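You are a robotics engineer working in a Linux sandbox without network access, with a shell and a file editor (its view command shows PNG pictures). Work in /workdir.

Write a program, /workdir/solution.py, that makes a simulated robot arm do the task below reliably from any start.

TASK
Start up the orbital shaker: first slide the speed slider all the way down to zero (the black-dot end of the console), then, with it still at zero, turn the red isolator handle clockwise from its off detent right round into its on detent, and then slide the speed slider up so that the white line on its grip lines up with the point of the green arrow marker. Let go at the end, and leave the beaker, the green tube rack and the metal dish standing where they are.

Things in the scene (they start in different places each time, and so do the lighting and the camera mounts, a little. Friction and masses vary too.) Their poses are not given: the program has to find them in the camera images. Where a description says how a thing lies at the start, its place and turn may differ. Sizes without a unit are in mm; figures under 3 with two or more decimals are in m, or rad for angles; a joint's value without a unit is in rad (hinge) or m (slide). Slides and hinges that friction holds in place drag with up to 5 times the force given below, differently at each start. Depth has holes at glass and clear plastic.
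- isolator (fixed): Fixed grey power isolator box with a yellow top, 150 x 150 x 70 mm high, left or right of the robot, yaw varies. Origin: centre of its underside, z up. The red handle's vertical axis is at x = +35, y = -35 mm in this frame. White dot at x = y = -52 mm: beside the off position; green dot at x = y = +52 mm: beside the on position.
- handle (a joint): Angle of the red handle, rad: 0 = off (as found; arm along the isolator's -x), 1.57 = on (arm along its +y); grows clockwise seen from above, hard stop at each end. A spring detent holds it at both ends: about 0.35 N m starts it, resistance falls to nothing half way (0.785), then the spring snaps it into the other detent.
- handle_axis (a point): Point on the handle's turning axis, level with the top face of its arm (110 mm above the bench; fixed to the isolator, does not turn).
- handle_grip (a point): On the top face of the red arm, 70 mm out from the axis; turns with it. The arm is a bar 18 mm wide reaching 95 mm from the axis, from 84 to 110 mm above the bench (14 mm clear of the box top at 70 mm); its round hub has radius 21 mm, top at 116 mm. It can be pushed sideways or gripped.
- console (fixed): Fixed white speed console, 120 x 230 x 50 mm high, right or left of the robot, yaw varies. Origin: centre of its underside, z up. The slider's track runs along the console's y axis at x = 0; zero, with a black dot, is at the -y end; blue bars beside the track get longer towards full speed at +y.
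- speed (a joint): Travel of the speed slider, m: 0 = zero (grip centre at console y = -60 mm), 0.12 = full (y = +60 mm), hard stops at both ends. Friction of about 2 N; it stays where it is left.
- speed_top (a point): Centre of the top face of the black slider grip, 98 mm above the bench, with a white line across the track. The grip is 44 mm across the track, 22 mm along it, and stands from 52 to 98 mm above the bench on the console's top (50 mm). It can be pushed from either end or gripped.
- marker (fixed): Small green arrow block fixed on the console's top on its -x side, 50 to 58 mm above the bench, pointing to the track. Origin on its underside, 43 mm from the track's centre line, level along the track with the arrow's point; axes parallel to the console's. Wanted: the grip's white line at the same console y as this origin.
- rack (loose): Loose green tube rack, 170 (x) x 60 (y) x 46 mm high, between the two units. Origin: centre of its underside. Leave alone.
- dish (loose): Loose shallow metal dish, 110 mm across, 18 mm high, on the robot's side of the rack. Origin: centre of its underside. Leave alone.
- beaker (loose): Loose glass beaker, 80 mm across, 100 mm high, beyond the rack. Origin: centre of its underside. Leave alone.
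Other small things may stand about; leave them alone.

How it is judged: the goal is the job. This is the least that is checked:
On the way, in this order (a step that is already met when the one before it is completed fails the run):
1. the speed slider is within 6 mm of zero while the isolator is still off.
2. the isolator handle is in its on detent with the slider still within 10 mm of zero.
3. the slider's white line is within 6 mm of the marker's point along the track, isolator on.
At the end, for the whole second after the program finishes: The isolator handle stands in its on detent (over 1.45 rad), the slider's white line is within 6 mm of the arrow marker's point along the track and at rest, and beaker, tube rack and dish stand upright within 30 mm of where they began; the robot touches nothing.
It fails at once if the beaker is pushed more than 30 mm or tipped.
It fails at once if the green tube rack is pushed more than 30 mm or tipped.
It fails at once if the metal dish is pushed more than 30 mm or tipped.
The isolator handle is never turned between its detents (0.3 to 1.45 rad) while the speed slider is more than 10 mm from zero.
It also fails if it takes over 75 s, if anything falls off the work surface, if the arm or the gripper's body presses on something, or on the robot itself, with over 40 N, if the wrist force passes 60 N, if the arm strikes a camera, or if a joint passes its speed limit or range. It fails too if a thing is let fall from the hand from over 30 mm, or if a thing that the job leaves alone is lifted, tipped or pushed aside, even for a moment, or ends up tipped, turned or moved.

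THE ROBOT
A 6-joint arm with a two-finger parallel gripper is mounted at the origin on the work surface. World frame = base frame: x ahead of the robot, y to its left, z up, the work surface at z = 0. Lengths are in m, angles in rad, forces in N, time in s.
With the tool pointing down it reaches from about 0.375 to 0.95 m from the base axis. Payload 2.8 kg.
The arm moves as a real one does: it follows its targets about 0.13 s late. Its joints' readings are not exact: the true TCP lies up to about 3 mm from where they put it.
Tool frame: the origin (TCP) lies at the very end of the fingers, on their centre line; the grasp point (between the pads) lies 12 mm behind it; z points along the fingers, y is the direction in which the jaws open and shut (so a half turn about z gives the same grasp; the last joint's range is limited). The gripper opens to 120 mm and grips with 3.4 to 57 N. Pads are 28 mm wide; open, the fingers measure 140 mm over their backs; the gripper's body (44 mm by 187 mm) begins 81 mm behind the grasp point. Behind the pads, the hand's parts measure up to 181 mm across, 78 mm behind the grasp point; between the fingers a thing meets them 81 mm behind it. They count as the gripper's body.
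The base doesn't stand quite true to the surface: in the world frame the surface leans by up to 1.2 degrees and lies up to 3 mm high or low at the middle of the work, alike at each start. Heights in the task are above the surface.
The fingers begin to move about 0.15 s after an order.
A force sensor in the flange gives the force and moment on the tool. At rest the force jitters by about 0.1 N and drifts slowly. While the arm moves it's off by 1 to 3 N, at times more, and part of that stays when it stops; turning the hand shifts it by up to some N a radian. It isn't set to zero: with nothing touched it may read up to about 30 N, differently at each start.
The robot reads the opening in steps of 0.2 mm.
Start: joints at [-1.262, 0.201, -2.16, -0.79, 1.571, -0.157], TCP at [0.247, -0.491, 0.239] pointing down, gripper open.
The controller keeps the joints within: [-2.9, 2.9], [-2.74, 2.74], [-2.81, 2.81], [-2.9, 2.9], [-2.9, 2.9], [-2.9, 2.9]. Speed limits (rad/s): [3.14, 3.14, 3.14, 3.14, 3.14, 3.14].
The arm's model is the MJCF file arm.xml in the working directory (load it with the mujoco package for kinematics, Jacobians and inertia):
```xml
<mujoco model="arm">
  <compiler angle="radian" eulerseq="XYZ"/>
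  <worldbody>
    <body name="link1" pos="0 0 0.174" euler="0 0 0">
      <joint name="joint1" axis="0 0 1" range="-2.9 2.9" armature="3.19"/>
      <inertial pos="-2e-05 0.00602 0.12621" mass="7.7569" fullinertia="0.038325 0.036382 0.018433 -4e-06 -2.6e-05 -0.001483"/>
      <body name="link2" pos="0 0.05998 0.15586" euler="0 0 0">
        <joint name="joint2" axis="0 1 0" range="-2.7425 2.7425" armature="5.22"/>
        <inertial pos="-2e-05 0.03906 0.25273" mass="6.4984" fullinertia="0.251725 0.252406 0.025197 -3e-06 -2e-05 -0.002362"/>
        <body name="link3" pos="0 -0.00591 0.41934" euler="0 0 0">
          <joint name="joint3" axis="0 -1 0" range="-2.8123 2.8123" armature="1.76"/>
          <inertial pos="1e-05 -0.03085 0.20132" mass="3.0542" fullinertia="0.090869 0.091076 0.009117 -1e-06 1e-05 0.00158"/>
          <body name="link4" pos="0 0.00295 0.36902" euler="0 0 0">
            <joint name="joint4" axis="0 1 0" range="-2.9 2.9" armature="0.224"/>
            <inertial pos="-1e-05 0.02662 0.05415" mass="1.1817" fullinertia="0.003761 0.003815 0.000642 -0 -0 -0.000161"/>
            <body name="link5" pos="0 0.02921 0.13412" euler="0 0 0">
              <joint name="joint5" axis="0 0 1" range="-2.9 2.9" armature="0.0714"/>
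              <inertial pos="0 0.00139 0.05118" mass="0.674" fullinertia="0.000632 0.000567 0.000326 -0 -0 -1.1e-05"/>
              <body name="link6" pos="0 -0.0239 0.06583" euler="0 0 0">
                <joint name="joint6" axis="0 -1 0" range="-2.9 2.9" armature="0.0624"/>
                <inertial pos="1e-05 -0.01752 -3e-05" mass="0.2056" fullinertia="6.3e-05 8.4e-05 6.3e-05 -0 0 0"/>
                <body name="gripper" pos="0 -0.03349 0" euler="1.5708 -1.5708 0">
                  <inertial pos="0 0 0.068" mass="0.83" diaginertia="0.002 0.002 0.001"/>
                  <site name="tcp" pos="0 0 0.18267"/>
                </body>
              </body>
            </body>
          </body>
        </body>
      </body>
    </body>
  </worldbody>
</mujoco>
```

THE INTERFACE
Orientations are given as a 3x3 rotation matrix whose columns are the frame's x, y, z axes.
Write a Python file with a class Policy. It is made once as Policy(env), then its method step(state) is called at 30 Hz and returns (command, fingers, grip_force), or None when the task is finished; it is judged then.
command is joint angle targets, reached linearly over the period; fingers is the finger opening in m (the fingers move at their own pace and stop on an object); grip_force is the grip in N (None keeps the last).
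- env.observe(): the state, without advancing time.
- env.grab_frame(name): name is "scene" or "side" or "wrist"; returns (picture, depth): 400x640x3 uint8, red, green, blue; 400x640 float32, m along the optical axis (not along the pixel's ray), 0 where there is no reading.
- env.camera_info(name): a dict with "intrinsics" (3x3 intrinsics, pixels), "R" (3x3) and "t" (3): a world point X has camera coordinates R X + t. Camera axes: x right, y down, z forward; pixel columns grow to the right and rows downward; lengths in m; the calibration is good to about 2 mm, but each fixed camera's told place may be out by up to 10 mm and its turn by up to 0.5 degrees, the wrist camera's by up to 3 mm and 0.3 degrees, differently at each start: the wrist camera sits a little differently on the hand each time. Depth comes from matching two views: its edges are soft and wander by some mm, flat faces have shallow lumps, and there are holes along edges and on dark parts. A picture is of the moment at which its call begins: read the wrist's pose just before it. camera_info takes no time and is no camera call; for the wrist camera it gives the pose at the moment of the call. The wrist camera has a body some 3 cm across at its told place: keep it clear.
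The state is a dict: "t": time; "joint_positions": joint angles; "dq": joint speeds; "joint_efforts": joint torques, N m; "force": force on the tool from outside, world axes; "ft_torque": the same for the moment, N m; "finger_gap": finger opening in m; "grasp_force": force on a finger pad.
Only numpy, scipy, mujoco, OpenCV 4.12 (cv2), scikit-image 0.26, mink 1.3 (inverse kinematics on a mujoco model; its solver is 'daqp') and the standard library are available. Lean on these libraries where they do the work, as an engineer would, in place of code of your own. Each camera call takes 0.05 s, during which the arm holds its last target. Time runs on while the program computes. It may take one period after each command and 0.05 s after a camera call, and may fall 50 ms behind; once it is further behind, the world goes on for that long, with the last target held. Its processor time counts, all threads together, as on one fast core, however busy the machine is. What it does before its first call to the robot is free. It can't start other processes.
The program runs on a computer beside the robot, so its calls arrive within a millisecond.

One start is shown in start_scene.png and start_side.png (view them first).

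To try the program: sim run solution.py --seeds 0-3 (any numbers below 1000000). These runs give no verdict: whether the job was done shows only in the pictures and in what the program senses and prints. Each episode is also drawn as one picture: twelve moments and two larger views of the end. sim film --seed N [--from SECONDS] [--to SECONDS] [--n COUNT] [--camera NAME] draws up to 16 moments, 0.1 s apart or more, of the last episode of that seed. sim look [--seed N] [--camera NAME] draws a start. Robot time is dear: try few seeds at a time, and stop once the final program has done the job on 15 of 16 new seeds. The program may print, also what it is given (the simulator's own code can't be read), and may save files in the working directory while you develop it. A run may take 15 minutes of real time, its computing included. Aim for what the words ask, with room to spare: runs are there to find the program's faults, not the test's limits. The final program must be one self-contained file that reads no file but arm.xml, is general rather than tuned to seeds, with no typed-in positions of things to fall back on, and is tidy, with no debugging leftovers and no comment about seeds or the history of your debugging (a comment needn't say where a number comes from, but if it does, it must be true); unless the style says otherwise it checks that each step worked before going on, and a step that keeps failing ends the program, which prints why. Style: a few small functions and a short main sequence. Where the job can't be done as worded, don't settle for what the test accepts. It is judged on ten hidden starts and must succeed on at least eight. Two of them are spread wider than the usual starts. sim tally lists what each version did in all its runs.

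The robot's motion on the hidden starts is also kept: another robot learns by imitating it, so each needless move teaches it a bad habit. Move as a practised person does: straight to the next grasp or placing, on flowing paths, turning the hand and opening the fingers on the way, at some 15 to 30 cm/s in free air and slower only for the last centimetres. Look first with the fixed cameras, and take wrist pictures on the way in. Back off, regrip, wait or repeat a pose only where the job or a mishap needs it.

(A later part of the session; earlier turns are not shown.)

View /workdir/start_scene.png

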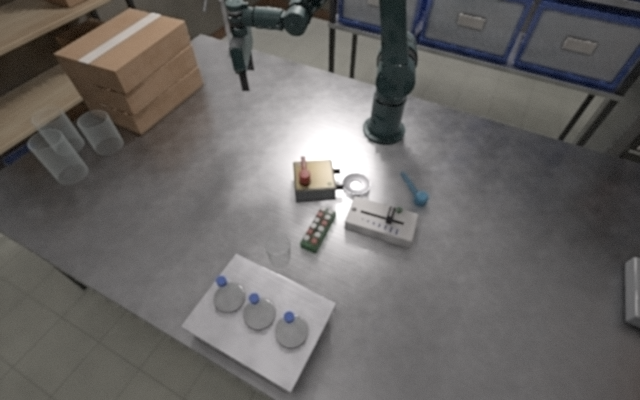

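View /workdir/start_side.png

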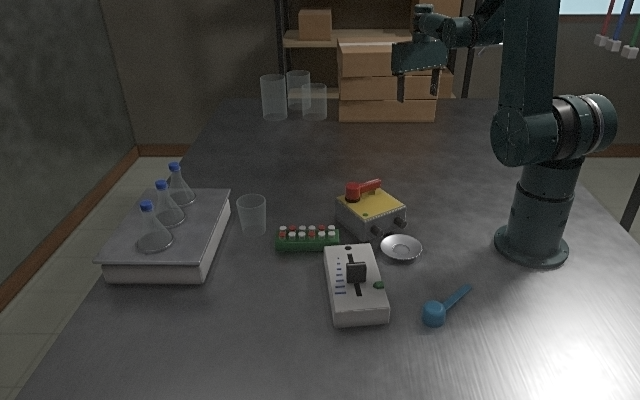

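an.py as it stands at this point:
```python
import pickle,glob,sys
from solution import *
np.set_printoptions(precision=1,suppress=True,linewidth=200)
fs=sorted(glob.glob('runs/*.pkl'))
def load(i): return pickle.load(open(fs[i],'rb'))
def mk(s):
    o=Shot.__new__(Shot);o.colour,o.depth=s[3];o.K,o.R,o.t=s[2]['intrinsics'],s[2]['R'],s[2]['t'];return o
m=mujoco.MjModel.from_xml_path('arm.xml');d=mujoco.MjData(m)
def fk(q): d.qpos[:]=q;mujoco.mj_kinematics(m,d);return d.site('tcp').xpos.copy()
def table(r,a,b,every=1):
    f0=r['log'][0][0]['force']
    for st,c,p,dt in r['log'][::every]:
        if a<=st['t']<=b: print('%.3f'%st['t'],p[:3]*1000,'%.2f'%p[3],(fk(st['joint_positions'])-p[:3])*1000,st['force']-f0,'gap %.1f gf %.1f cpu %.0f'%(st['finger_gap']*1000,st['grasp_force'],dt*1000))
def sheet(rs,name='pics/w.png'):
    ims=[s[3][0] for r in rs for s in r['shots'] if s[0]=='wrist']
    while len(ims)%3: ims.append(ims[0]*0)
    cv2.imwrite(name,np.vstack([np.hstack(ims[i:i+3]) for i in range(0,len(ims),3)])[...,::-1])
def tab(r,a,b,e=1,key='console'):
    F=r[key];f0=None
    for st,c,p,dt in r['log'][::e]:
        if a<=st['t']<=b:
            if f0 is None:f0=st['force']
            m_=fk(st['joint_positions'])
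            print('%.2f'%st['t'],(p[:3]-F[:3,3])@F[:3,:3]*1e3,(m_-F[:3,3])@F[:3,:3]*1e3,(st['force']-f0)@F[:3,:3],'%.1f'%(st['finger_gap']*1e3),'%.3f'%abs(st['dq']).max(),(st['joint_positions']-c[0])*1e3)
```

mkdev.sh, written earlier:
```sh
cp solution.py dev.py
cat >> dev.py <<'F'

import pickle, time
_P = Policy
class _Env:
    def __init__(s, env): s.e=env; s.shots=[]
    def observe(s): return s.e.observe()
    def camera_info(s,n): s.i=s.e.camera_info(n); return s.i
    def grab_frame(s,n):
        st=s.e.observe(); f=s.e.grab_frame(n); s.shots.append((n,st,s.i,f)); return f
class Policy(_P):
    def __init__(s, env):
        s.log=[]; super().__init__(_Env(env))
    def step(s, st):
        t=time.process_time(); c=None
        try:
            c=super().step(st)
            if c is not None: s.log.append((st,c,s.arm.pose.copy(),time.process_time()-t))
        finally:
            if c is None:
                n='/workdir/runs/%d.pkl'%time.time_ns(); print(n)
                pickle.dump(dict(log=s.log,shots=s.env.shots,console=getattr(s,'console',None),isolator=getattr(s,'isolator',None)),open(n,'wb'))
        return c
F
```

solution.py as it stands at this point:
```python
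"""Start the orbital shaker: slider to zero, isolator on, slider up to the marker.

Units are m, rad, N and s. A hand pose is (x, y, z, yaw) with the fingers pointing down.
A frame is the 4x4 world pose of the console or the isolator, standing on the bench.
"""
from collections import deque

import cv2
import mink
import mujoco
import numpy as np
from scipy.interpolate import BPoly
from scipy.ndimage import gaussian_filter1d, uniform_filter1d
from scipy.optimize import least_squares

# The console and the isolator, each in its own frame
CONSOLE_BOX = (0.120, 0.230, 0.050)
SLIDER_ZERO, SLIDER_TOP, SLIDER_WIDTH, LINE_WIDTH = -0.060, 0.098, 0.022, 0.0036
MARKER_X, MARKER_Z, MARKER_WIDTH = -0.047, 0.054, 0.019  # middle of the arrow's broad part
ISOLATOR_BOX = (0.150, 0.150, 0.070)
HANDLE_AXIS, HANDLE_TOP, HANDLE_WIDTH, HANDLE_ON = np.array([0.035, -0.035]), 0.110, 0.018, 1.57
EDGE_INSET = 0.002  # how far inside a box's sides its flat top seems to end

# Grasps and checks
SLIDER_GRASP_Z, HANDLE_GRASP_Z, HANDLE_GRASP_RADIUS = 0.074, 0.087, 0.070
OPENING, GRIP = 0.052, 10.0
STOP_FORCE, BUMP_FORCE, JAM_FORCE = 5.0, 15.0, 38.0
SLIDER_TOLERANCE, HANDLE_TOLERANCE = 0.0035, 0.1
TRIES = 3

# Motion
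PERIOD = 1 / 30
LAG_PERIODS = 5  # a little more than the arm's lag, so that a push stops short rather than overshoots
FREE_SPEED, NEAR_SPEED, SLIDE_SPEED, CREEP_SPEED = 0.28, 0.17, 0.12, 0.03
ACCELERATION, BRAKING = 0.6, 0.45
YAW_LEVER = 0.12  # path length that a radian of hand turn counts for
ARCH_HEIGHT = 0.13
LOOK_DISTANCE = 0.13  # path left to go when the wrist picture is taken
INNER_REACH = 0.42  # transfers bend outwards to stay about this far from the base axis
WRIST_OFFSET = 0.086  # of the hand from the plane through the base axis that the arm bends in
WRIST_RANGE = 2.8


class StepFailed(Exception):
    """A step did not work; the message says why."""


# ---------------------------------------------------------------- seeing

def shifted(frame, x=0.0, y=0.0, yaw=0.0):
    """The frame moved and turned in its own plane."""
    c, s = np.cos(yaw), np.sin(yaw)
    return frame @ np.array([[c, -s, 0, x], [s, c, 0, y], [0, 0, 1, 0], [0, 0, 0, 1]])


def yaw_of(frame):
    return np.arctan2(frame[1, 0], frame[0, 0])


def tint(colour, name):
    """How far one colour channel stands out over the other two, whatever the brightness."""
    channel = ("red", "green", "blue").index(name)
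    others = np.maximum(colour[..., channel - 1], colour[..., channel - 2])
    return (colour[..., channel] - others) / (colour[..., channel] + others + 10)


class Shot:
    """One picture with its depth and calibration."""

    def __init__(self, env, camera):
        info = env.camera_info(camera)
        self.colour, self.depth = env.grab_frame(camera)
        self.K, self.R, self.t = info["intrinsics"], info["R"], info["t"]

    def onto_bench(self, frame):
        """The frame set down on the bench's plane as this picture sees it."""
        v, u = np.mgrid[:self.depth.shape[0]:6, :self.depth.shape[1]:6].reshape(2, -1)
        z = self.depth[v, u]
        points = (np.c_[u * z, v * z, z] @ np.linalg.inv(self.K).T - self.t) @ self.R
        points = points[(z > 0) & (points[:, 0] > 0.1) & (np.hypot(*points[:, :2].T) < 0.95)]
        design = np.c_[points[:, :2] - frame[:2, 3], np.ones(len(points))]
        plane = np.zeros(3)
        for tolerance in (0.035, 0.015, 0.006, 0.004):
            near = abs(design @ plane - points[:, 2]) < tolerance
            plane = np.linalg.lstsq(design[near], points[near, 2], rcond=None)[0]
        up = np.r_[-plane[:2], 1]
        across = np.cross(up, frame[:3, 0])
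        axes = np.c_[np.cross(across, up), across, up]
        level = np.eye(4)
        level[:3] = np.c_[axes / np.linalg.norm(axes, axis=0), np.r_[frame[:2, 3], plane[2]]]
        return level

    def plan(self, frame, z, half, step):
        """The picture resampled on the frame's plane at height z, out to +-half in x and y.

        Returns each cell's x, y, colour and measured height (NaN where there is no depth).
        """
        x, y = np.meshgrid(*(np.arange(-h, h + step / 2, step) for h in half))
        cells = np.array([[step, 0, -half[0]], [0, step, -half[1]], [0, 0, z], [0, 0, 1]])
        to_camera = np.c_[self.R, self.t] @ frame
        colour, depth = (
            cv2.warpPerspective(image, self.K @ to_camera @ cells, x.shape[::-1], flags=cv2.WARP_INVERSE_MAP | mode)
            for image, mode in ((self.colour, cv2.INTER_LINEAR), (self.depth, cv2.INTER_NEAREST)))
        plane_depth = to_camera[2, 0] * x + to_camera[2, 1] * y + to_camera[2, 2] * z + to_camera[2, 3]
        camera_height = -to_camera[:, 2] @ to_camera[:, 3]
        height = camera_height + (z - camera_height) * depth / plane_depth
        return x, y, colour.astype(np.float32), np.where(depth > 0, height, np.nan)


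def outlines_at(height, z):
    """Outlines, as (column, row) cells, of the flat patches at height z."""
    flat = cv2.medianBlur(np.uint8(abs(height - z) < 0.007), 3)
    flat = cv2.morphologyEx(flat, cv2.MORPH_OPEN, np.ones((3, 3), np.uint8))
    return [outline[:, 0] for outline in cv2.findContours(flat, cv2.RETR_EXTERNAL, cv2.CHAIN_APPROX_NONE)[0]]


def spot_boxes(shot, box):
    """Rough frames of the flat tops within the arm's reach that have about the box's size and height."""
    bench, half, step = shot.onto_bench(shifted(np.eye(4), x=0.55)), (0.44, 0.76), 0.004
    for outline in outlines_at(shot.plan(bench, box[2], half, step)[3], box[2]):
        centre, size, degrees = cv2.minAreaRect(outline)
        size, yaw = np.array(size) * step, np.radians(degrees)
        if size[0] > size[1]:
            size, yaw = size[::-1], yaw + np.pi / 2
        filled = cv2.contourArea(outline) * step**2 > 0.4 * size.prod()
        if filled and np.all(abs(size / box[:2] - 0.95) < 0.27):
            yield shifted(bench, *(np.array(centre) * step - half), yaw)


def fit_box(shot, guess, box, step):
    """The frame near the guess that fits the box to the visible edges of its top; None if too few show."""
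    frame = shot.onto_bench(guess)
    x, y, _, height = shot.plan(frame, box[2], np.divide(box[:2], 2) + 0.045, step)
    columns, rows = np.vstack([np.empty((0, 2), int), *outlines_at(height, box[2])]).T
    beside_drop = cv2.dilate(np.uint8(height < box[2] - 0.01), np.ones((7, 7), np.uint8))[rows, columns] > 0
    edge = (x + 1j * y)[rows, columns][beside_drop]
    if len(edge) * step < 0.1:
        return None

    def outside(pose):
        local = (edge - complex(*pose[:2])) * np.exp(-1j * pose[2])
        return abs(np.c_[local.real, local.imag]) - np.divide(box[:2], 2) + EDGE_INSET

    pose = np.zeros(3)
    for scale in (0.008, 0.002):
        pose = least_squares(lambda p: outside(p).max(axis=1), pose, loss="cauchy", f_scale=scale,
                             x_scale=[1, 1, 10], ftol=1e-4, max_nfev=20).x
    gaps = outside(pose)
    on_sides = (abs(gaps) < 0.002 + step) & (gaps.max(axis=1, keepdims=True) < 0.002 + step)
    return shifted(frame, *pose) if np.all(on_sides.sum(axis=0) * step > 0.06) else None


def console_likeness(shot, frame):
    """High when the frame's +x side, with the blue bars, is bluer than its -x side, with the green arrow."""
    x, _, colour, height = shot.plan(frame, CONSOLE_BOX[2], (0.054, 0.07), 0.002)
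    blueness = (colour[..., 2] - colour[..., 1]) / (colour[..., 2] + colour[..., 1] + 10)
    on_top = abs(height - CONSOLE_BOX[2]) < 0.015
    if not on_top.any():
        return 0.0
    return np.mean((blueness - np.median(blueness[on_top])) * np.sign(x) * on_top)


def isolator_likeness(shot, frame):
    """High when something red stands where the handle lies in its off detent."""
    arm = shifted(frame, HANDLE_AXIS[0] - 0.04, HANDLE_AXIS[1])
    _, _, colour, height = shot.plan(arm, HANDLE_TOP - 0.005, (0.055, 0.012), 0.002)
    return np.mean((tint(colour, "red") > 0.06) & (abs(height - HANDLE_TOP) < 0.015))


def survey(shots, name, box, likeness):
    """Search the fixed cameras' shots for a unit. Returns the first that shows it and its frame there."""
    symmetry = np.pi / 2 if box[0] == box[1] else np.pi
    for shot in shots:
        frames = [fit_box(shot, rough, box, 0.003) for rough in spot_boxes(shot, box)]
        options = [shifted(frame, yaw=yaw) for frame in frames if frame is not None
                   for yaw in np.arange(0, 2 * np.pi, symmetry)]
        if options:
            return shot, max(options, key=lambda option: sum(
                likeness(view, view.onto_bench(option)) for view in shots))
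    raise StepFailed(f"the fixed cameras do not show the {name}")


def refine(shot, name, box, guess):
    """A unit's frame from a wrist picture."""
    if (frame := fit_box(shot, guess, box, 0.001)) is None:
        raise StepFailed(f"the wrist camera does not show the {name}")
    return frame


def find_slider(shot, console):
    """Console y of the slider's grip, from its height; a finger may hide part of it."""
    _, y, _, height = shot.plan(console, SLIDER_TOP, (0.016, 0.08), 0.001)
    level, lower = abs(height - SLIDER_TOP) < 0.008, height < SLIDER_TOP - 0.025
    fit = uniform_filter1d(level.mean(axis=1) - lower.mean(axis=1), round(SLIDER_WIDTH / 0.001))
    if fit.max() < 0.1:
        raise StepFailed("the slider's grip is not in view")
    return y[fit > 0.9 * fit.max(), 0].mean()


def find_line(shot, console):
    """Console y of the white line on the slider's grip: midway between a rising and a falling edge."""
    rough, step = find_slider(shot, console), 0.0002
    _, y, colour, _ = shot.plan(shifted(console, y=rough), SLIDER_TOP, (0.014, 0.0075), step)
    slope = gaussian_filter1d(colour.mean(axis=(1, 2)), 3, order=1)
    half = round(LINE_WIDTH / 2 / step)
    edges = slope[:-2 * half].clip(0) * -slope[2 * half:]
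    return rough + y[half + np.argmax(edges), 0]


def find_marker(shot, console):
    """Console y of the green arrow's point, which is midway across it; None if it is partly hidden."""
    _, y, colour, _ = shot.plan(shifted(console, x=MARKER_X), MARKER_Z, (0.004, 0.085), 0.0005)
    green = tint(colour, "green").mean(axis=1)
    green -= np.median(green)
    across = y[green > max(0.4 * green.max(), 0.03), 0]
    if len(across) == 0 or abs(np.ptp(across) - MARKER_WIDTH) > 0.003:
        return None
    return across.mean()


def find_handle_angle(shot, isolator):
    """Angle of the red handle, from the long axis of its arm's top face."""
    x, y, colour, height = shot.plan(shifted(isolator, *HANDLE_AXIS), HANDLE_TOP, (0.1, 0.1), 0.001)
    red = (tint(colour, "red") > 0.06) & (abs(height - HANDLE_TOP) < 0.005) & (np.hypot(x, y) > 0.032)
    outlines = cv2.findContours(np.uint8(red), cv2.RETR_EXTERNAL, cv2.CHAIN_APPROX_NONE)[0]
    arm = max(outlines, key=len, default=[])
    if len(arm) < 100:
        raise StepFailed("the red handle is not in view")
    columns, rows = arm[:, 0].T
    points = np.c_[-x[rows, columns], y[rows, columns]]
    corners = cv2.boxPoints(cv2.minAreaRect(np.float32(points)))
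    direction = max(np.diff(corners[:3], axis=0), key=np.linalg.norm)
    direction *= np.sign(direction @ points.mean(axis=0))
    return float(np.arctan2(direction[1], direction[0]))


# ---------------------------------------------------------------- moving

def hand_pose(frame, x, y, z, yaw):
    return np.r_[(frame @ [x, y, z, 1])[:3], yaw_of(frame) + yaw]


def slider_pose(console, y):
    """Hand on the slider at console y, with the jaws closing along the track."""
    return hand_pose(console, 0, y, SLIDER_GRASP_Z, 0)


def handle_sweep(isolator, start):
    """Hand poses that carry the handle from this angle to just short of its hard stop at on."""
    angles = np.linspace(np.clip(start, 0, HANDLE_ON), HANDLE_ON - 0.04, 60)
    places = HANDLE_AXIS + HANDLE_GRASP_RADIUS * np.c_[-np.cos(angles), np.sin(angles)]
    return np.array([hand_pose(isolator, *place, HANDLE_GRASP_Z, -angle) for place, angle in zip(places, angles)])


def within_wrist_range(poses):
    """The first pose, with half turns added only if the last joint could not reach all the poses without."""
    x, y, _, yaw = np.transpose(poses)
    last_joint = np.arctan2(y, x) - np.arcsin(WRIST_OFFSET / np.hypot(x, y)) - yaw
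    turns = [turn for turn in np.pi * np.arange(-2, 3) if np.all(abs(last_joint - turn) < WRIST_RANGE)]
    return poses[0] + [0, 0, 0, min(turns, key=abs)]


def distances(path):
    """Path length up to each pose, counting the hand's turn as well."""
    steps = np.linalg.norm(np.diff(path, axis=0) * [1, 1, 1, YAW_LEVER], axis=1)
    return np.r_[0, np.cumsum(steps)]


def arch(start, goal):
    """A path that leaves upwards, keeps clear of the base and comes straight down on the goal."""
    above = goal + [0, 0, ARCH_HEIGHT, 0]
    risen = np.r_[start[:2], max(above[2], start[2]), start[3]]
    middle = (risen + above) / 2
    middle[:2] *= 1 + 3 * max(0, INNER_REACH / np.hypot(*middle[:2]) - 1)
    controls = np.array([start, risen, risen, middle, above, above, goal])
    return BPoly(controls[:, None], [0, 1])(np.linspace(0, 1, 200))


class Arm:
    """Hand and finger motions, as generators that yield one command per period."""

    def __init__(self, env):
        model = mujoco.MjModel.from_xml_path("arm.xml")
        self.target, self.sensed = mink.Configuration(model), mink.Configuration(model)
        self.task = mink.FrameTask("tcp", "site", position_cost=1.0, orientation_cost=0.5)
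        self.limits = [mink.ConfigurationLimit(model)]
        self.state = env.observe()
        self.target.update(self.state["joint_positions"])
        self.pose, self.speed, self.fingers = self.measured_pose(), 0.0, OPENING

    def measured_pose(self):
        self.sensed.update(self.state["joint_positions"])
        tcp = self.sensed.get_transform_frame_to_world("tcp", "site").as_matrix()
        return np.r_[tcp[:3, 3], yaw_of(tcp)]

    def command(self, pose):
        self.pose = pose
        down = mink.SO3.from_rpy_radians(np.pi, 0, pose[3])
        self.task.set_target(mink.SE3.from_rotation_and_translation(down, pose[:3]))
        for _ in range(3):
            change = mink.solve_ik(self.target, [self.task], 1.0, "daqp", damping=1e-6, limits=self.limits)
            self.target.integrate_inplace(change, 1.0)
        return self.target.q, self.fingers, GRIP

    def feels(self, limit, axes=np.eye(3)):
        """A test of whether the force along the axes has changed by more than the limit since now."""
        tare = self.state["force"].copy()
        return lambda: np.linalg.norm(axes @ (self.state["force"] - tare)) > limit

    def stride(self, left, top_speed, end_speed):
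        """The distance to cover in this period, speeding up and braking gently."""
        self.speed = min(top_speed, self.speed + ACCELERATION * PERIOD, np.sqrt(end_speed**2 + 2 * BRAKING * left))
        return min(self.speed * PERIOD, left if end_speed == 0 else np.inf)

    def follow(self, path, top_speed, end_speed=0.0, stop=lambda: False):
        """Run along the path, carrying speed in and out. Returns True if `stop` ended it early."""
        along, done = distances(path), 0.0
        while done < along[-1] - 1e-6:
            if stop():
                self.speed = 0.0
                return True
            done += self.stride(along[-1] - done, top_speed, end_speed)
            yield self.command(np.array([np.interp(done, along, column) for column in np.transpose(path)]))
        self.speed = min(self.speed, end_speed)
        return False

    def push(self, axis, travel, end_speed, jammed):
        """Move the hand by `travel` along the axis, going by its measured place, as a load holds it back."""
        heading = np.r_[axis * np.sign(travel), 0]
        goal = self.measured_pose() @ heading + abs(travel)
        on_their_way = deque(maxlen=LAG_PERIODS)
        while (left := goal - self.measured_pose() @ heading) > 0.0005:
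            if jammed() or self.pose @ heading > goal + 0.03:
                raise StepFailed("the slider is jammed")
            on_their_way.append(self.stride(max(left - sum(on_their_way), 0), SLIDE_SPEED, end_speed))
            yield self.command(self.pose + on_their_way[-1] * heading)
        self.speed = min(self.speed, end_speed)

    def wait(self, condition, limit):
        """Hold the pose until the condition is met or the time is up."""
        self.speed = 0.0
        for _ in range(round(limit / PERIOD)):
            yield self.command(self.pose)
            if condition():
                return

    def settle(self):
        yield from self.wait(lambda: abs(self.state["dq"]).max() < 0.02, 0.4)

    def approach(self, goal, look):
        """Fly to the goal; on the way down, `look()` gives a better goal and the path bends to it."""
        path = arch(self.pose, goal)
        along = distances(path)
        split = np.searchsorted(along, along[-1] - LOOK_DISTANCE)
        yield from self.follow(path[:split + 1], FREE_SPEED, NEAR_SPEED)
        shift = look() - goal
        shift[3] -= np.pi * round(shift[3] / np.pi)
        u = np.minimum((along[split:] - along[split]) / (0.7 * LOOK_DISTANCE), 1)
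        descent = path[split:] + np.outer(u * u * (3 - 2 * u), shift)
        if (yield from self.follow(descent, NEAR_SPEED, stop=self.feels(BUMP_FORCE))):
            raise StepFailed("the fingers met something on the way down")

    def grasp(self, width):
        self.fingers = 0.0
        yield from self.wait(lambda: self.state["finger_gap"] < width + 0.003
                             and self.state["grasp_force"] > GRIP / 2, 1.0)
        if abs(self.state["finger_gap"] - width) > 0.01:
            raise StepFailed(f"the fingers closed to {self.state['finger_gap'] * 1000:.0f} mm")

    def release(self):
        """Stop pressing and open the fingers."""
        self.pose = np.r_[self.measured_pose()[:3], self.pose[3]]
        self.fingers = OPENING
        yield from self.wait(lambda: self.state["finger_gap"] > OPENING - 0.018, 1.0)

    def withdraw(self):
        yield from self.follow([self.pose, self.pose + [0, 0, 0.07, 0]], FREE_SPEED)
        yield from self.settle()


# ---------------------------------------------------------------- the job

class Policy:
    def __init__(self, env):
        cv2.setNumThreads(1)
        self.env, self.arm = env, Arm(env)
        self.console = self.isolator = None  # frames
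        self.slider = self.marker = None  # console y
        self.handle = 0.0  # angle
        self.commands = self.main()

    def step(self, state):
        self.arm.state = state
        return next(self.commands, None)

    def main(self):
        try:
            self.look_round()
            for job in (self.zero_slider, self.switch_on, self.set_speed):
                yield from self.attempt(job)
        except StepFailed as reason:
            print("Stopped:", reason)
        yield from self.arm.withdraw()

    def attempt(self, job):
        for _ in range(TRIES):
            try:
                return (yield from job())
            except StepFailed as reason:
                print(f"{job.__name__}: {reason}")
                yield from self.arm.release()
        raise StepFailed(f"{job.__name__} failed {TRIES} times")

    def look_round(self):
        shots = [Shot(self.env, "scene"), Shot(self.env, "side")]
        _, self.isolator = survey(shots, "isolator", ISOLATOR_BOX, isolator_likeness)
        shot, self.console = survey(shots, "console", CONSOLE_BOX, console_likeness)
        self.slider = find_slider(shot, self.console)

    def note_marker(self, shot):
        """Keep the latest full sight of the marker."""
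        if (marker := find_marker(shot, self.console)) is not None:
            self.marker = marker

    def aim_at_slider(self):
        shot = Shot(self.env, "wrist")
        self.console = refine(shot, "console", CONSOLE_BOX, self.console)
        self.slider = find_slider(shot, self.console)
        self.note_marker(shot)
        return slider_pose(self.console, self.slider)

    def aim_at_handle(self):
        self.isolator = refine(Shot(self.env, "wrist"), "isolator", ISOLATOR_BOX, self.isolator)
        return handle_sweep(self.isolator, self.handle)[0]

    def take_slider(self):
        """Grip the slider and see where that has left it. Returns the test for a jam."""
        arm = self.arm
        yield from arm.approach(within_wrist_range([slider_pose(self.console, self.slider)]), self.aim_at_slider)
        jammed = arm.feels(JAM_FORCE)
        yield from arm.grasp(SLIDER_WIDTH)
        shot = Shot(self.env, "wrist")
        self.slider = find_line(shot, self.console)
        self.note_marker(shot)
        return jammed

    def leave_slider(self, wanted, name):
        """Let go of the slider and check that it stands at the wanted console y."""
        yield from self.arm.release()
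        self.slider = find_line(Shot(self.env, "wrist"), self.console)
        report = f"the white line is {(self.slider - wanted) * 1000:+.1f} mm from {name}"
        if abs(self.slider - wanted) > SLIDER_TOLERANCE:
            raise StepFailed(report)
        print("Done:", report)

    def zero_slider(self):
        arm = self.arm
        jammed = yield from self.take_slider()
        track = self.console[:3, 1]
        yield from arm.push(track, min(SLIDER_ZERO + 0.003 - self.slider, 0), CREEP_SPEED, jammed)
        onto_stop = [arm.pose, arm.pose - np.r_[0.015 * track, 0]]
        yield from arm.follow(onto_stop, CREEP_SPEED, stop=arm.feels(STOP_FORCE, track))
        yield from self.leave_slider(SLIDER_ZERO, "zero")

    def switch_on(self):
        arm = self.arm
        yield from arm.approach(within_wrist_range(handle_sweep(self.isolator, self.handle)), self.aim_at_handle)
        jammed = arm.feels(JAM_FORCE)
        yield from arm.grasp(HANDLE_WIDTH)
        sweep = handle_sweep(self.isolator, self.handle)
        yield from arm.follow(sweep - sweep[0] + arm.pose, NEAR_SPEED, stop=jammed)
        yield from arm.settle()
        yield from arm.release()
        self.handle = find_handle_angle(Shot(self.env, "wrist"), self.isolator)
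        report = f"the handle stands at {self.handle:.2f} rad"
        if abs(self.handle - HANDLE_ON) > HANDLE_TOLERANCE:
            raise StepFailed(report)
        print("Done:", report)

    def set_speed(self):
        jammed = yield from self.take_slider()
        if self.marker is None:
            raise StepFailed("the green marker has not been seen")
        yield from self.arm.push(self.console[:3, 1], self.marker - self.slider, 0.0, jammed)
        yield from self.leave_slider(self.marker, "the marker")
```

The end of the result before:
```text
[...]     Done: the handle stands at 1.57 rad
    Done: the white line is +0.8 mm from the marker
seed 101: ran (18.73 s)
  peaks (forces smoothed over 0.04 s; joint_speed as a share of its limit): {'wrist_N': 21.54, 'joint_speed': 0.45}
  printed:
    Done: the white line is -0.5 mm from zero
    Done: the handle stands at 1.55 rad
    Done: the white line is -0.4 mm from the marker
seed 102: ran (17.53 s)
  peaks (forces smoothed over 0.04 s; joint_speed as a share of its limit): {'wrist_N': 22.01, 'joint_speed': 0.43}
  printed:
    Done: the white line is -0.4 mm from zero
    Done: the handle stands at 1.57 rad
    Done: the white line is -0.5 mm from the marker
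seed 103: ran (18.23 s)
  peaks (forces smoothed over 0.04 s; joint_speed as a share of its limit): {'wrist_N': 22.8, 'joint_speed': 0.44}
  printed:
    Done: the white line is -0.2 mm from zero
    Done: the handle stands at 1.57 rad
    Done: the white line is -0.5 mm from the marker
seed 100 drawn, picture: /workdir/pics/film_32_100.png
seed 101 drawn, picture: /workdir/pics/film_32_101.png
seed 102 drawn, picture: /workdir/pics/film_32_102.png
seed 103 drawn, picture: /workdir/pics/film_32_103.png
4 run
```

```bash
cd /workdir; bash mkdev.sh; sed -i 's/    return poses\[0\] + \[0, 0, 0, min(turns, key=abs)\]/    return poses[0] + [0, 0, 0, (max if len(poses) > 1 else min)(turns, key=abs)]/' dev.py; sim run dev.py --seeds 5; python -c "
from an import *
sheet([load(-1)])"
```

View /workdir/pics/w.png

```text
seed 5: ran (19.07 s)
  peaks (forces smoothed over 0.04 s; joint_speed as a share of its limit): {'wrist_N': 21.24, 'joint_speed': 0.45}
  printed:
    Done: the white line is -0.7 mm from zero
    Done: the handle stands at 1.57 rad
    Done: the white line is -0.4 mm from the marker
    /workdir/runs/1799215285245174225.pkl
seed 5 drawn, picture: /workdir/pics/film_33_5.png
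1 run
```

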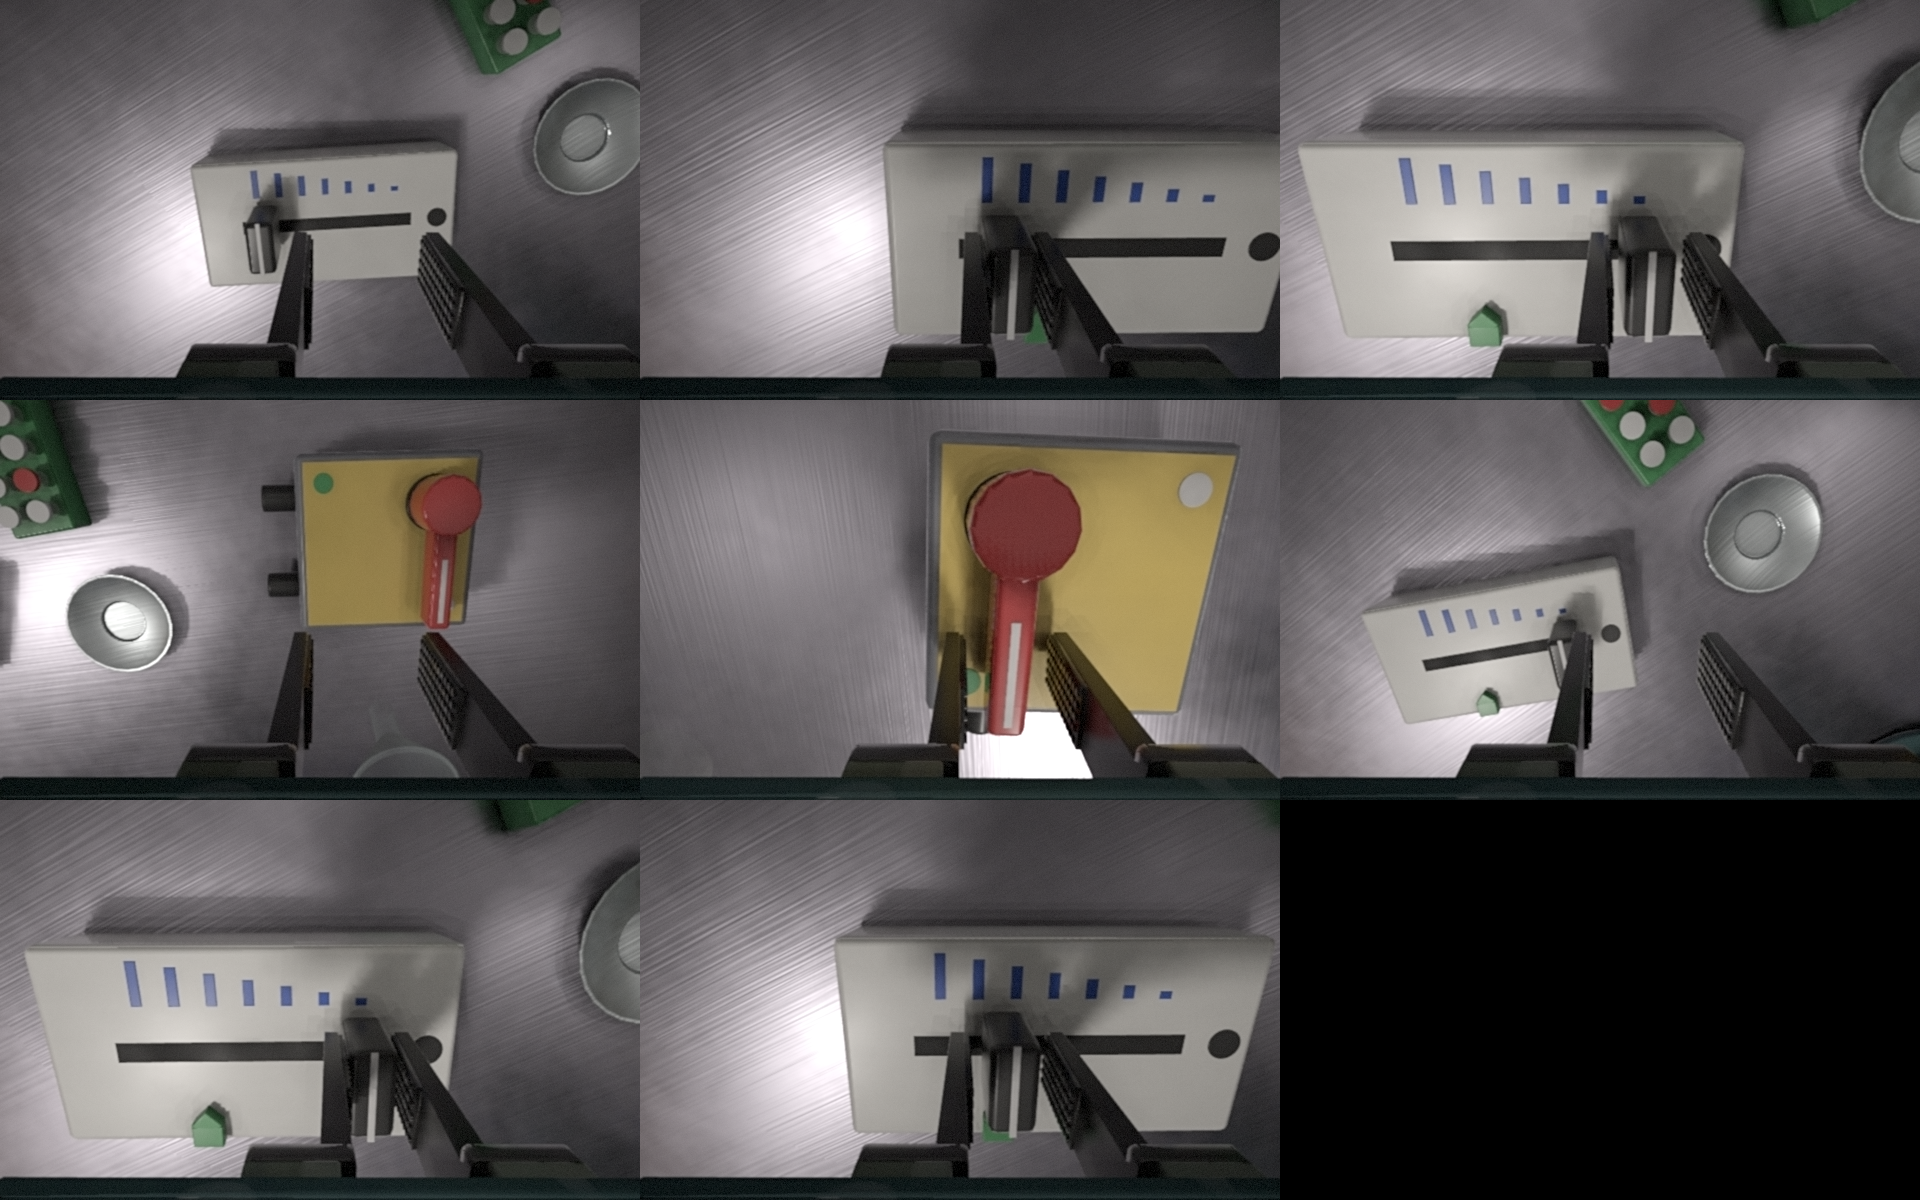

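```bash
cd /workdir; python - <<'E'
s=open('solution.py').read()
def rep(a,b):
    global s
    assert a in s,a
    s=s.replace(a,b)
rep('''        self.slider = find_slider(shot, self.console)
        self.note_marker(shot)
''','''        with suppress(StepFailed):  # if a finger hides the grip, its last known place stands
            self.slider = find_slider(shot, self.console)
        self.note_marker(shot)
''')
rep("import deque\n","import deque\nfrom contextlib import suppress\n")
open('solution.py','w').write(s)
E
python - <<'E'
from an import *
for i in range(6,len(fs)):
    r=load(i);x,y,_,yaw=handle_sweep(r['isolator'],0)[0];print(i,round(r['log'][-1][0]['t']+1.48,2),np.arctan2(y,x)-np.arcsin(.086/np.hypot(x,y))-yaw)
E
```

```text
6 18.38 0.8236915696989382
7 17.98 -1.1341099688411893
8 19.65 -1.3393518878717918
9 17.95 0.35257092359335085
10 18.75 -0.05078960709935343
11 19.15 -0.7204354731615037
12 18.93 -0.07956189955714443
13 17.21 0.26222992401405026
14 19.21 -0.7105254714385398
```

```bash
cd /workdir; bash mkdev.sh; sed -i 's/    return poses\[0\] + \[0, 0, 0, min(turns, key=abs)\]/    return poses[0] + [0, 0, 0, (max if len(poses) > 1 else min)(turns, key=abs)]/' dev.py; sim run dev.py --seeds 4; python -c "
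from an import *
r=load(-1);r['shots']=r['shots'][5:8];sheet([r])"
```

View /workdir/pics/w.png

```text
seed 4: ran (18.4 s)
  peaks (forces smoothed over 0.04 s; joint_speed as a share of its limit): {'wrist_N': 20.98, 'joint_speed': 0.41}
  printed:
    Done: the white line is -0.7 mm from zero
    Done: the handle stands at 1.57 rad
    Done: the white line is -0.2 mm from the marker
    /workdir/runs/1799215354309619802.pkl
seed 4 drawn, picture: /workdir/pics/film_34_4.png
1 run
```

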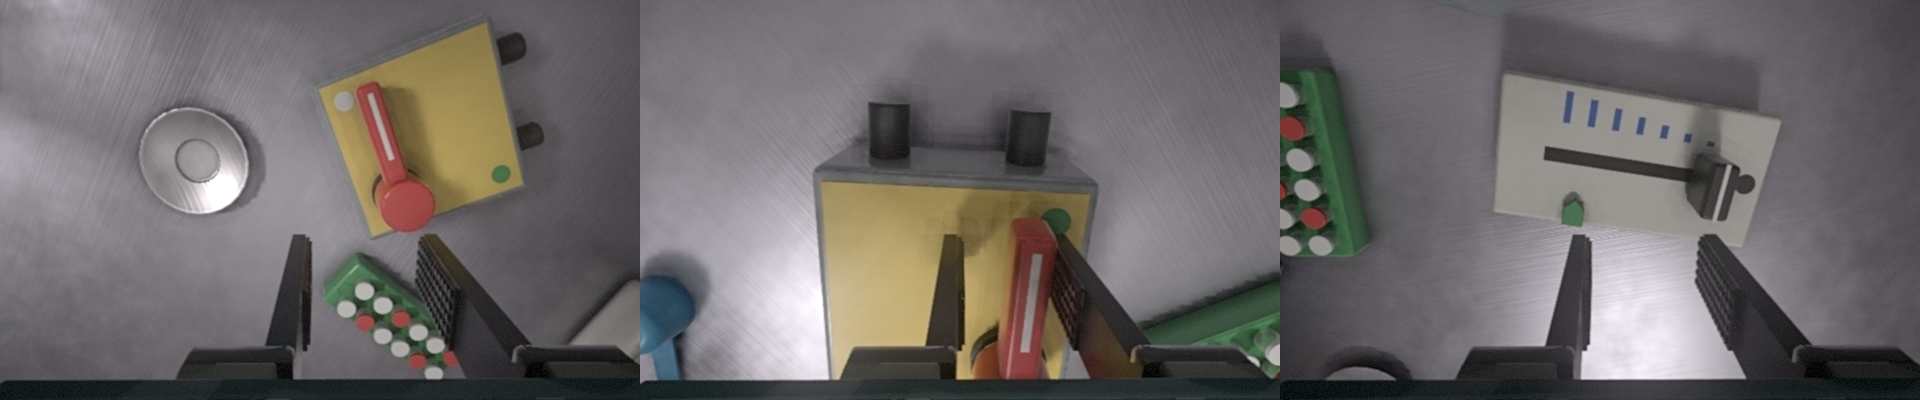

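```bash
cd /workdir; sim run solution.py --seeds 200-207 | grep -v drawn
```

```text
seed 200: ran (18.47 s)
  peaks (forces smoothed over 0.04 s; joint_speed as a share of its limit): {'wrist_N': 24.34, 'joint_speed': 0.42}
  printed:
    Done: the white line is -0.9 mm from zero
    Done: the handle stands at 1.57 rad
    Done: the white line is +0.5 mm from the marker
seed 201: ran (17.1 s)
  peaks (forces smoothed over 0.04 s; joint_speed as a share of its limit): {'wrist_N': 23.26, 'joint_speed': 0.43}
  printed:
    Done: the white line is +0.3 mm from zero
    Done: the handle stands at 1.57 rad
    Done: the white line is -0.4 mm from the marker
seed 202: ran (17.33 s)
  peaks (forces smoothed over 0.04 s; joint_speed as a share of its limit): {'wrist_N': 20.84, 'joint_speed': 0.43}
  printed:
    Done: the white line is -0.5 mm from zero
    Done: the handle stands at 1.57 rad
    Done: the white line is -0.5 mm from the marker
seed 203: ran (17.83 s)
  peaks (forces smoothed over 0.04 s; joint_speed as a share of its limit): {'wrist_N': 21.38, 'joint_speed': 0.42}
  printed:
    Done: the white line is -0.9 mm from zero
    Done: the handle stands at 1.57 rad
    Done: the white line is +0.1 mm from the marker
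seed 204: ran (17.63 s)
  peaks (forces smoothed over 0.04 s; joint_speed as a share of its limit): {'wrist_N': 23.31, 'joint_speed': 0.41}
  printed:
    Done: the white line is -0.1 mm from zero
    Done: the handle stands at 1.57 rad
    Done: the white line is -0.0 mm from the marker
seed 205: ran (18.27 s)
  peaks (forces smoothed over 0.04 s; joint_speed as a share of its limit): {'wrist_N': 21.25, 'joint_speed': 0.41}
  printed:
    Done: the white line is -0.1 mm from zero
    Done: the handle stands at 1.57 rad
    Done: the white line is -0.1 mm from the marker
seed 206: ran (17.5 s)
  peaks (forces smoothed over 0.04 s; joint_speed as a share of its limit): {'wrist_N': 22.26, 'joint_speed': 0.43}
  printed:
    Done: the white line is +0.1 mm from zero
    Done: the handle stands at 1.57 rad
    Done: the white line is +0.2 mm from the marker
seed 207: ran (17.03 s)
  peaks (forces smoothed over 0.04 s; joint_speed as a share of its limit): {'wrist_N': 23.04, 'joint_speed': 0.44}
  printed:
    Done: the white line is +0.1 mm from zero
    Done: the handle stands at 1.57 rad
    Done: the white line is -0.4 mm from the marker
8 run
```

```bash
cd /workdir; sim run solution.py --seeds 208-215 | grep -v drawn; sim tally; python - <<'E'
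import cv2,glob,numpy as np
fs=[glob.glob(f'pics/film_*_{s}.png')[-1] for s in range(200,216)]
ims=[cv2.resize(cv2.imread(f)[675:],None,fx=.55,fy=.55,interpolation=cv2.INTER_AREA) for f in fs]
ims+=[ims[0]*0]*2
cv2.imwrite('pics/ends.png',np.vstack([np.hstack(ims[i:i+3]) for i in range(0,18,3)]))
E
```

View /workdir/pics/ends.png

```text
seed 208: ran (17.2 s)
  peaks (forces smoothed over 0.04 s; joint_speed as a share of its limit): {'wrist_N': 24.87, 'joint_speed': 0.46}
  printed:
    Done: the white line is +0.3 mm from zero
    Done: the handle stands at 1.57 rad
    Done: the white line is -0.4 mm from the marker
seed 209: ran (18.03 s)
  peaks (forces smoothed over 0.04 s; joint_speed as a share of its limit): {'wrist_N': 23.64, 'joint_speed': 0.45}
  printed:
    Done: the white line is +0.1 mm from zero
    Done: the handle stands at 1.57 rad
    Done: the white line is -0.1 mm from the marker
seed 210: ran (17.73 s)
  peaks (forces smoothed over 0.04 s; joint_speed as a share of its limit): {'wrist_N': 21.3, 'joint_speed': 0.45}
  printed:
    Done: the white line is -1.3 mm from zero
    Done: the handle stands at 1.57 rad
    Done: the white line is -0.9 mm from the marker
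seed 211: ran (17.8 s)
  peaks (forces smoothed over 0.04 s; joint_speed as a share of its limit): {'wrist_N': 24.15, 'joint_speed': 0.42}
  printed:
    Done: the white line is +0.1 mm from zero
    Done: the handle stands at 1.57 rad
    Done: the white line is +0.3 mm from the marker
seed 212: ran (18.53 s)
  peaks (forces smoothed over 0.04 s; joint_speed as a share of its limit): {'wrist_N': 21.05, 'joint_speed': 0.45}
  printed:
    Done: the white line is -0.5 mm from zero
    Done: the handle stands at 1.57 rad
    Done: the white line is +0.5 mm from the marker
seed 213: ran (18.6 s)
  peaks (forces smoothed over 0.04 s; joint_speed as a share of its limit): {'wrist_N': 21.64, 'joint_speed': 0.44}
  printed:
    Done: the white line is -0.1 mm from zero
    Done: the handle stands at 1.57 rad
    Done: the white line is -0.4 mm from the marker
seed 214: ran (17.1 s)
  peaks (forces smoothed over 0.04 s; joint_speed as a share of its limit): {'wrist_N': 17.35, 'joint_speed': 0.43}
  printed:
    Done: the white line is +0.1 mm from zero
    Done: the handle stands at 1.57 rad
    Done: the white line is -0.6 mm from the marker
seed 215: ran (17.53 s)
  peaks (forces smoothed over 0.04 s; joint_speed as a share of its limit): {'wrist_N': 22.36, 'joint_speed': 0.43}
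  printed:
    Done: the white line is -0.7 mm from zero
    Done: the handle stands at 1.57 rad
    Done: the white line is -0.2 mm from the marker
8 run
version 1, grab.py: 2 runs, on seeds 0-1; peak wrist force 0 N, highest fall 0 mm, largest shift of a thing to be left alone 0 mm
version 2, grab.py: 12 runs, on seeds 2-13; peak wrist force 0 N, highest fall 0 mm, largest shift of a thing to be left alone 0 mm
version 3, dev.py: 2 runs, on seeds 0-1; peak wrist force 23 N, highest fall 0 mm, largest shift of a thing to be left alone 0 mm
version 4, dev.py: 2 runs, on seeds 0-1; peak wrist force 25 N, highest fall 0 mm, largest shift of a thing to be left alone 0 mm
version 5, dev.py: 2 runs, on seeds 0-1; peak wrist force 21 N, highest fall 0 mm, largest shift of a thing to be left alone 0 mm
version 6, dev.py: 4 runs, on seeds 1-4; peak wrist force 22 N, highest fall 0 mm, largest shift of a thing to be left alone 0 mm
version 7, dev.py: 4 runs, on seeds 5,7-8,12; peak wrist force 23 N, highest fall 0 mm, largest shift of a thing to be left alone 0 mm
version 8, solution.py: 4 runs, on seeds 100-103; peak wrist force 23 N, highest fall 0 mm, largest shift of a thing to be left alone 0 mm
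version 9, dev.py: 1 runs, on seeds 5; peak wrist force 21 N, highest fall 0 mm, largest shift of a thing to be left alone 0 mm
version 10, dev.py: 1 runs, on seeds 4; peak wrist force 21 N, highest fall 0 mm, largest shift of a thing to be left alone 0 mm
version 11, solution.py as it stands: 16 runs, on seeds 200-215; peak wrist force 25 N, highest fall 0 mm, largest shift of a thing to be left alone 0 mm
```

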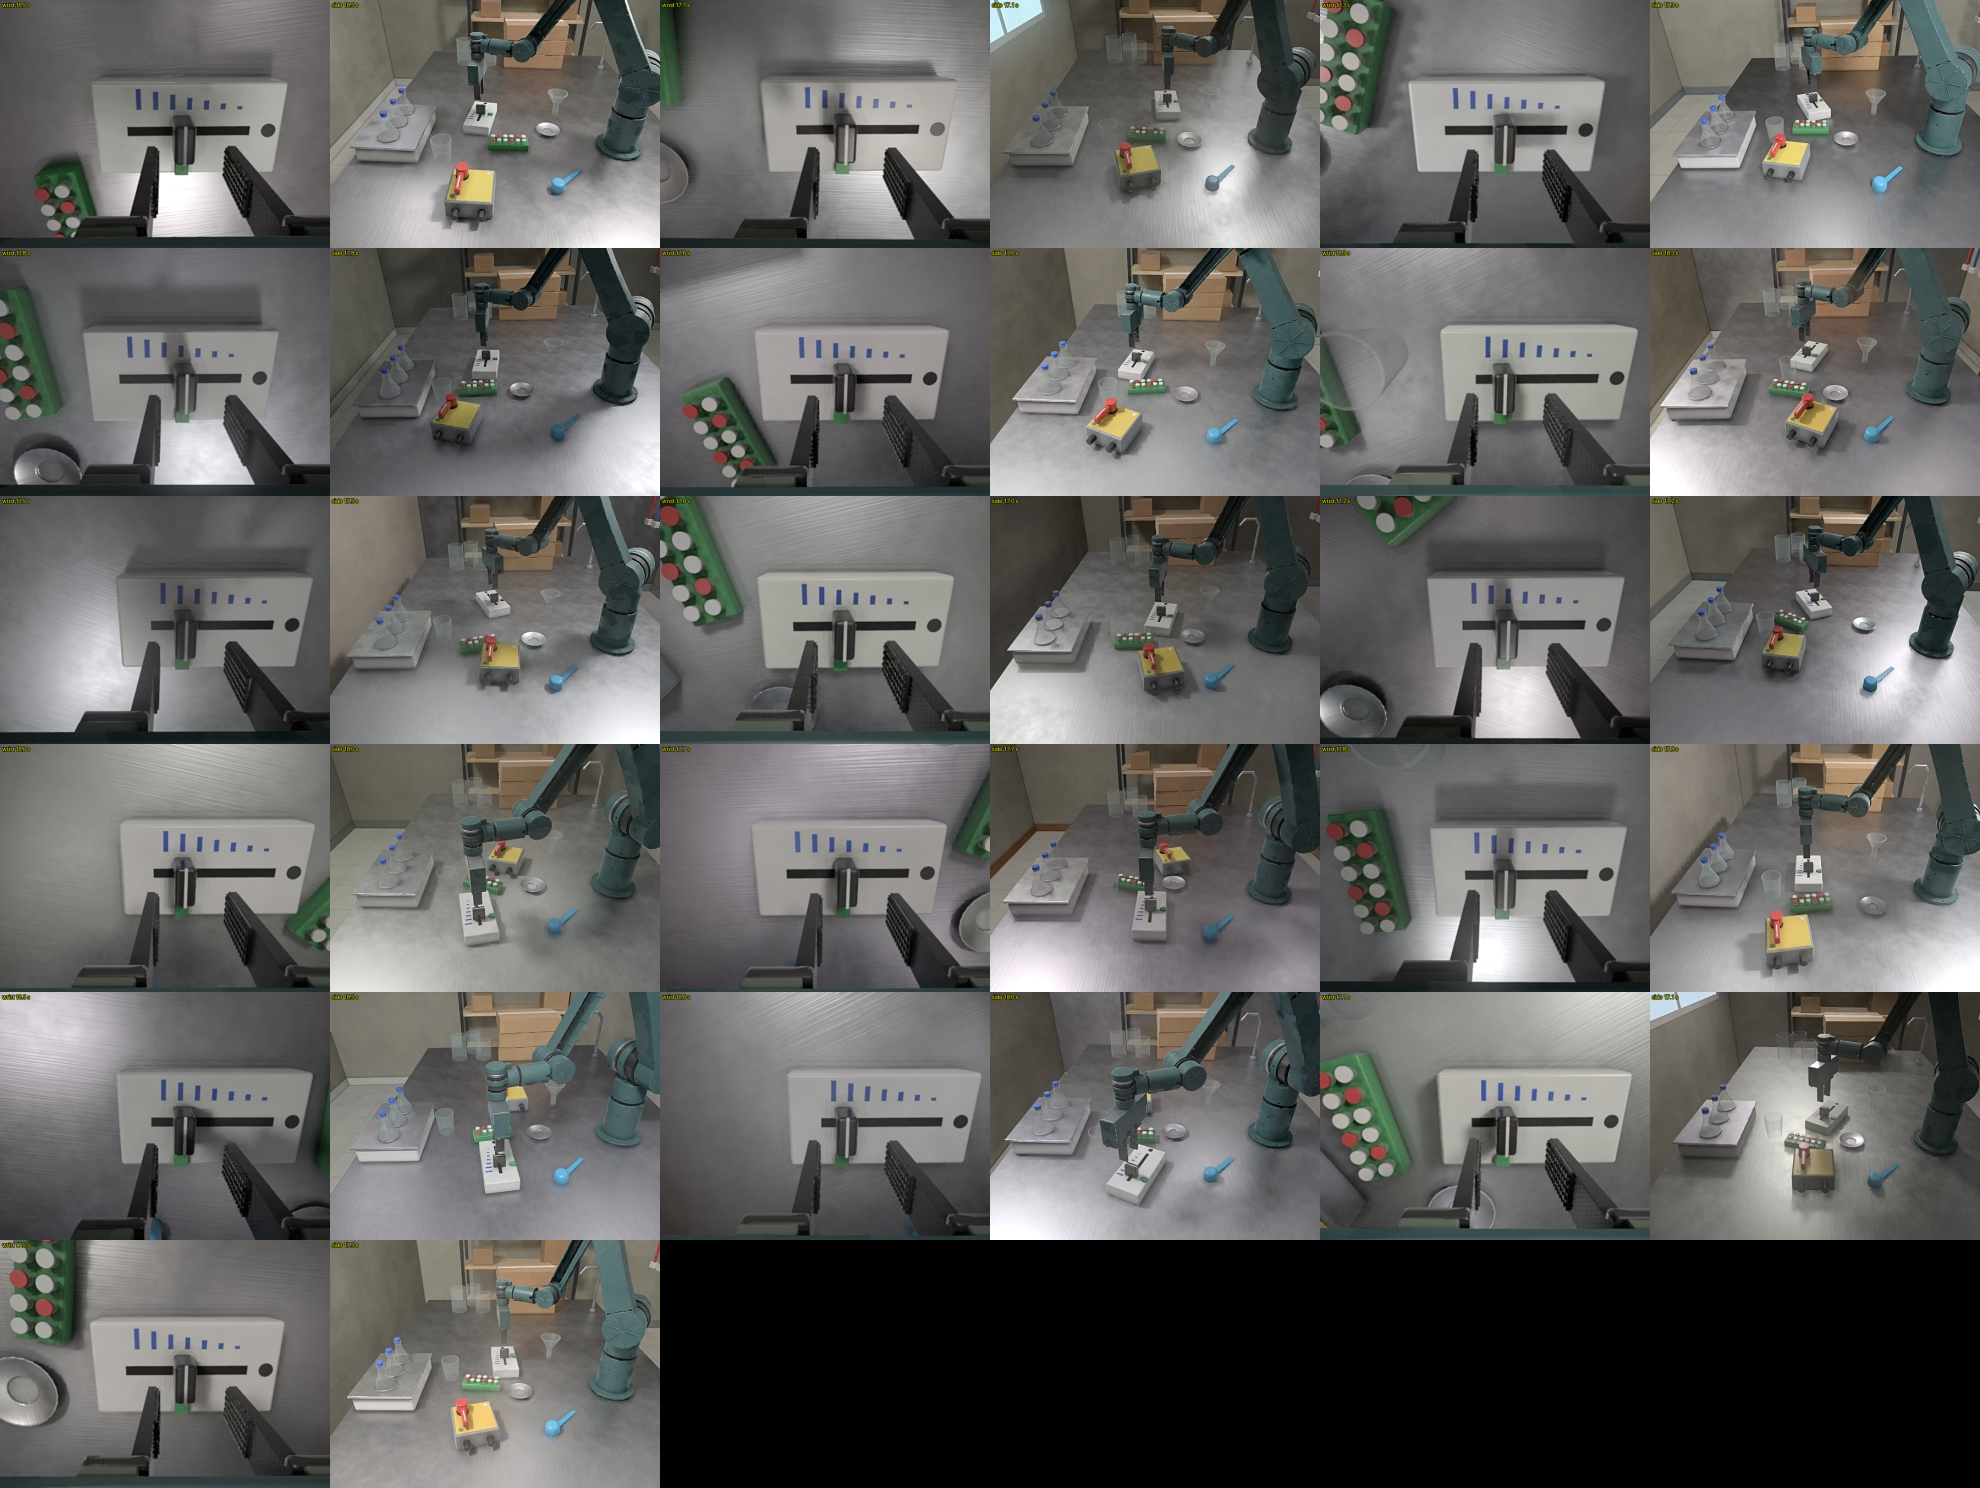

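```bash
cd /workdir; rm -rf data runs __pycache__ dev.py grab.py view.py explore.py an.py t[1-5].py mkdev.sh; ls; sim tally | tail -1
```

```text
arm.xml
pics
solution.py
start_scene.png
start_side.png
version 11, solution.py as it stands: 16 runs, on seeds 200-215; peak wrist force 25 N, highest fall 0 mm, largest shift of a thing to be left alone 0 mm
```

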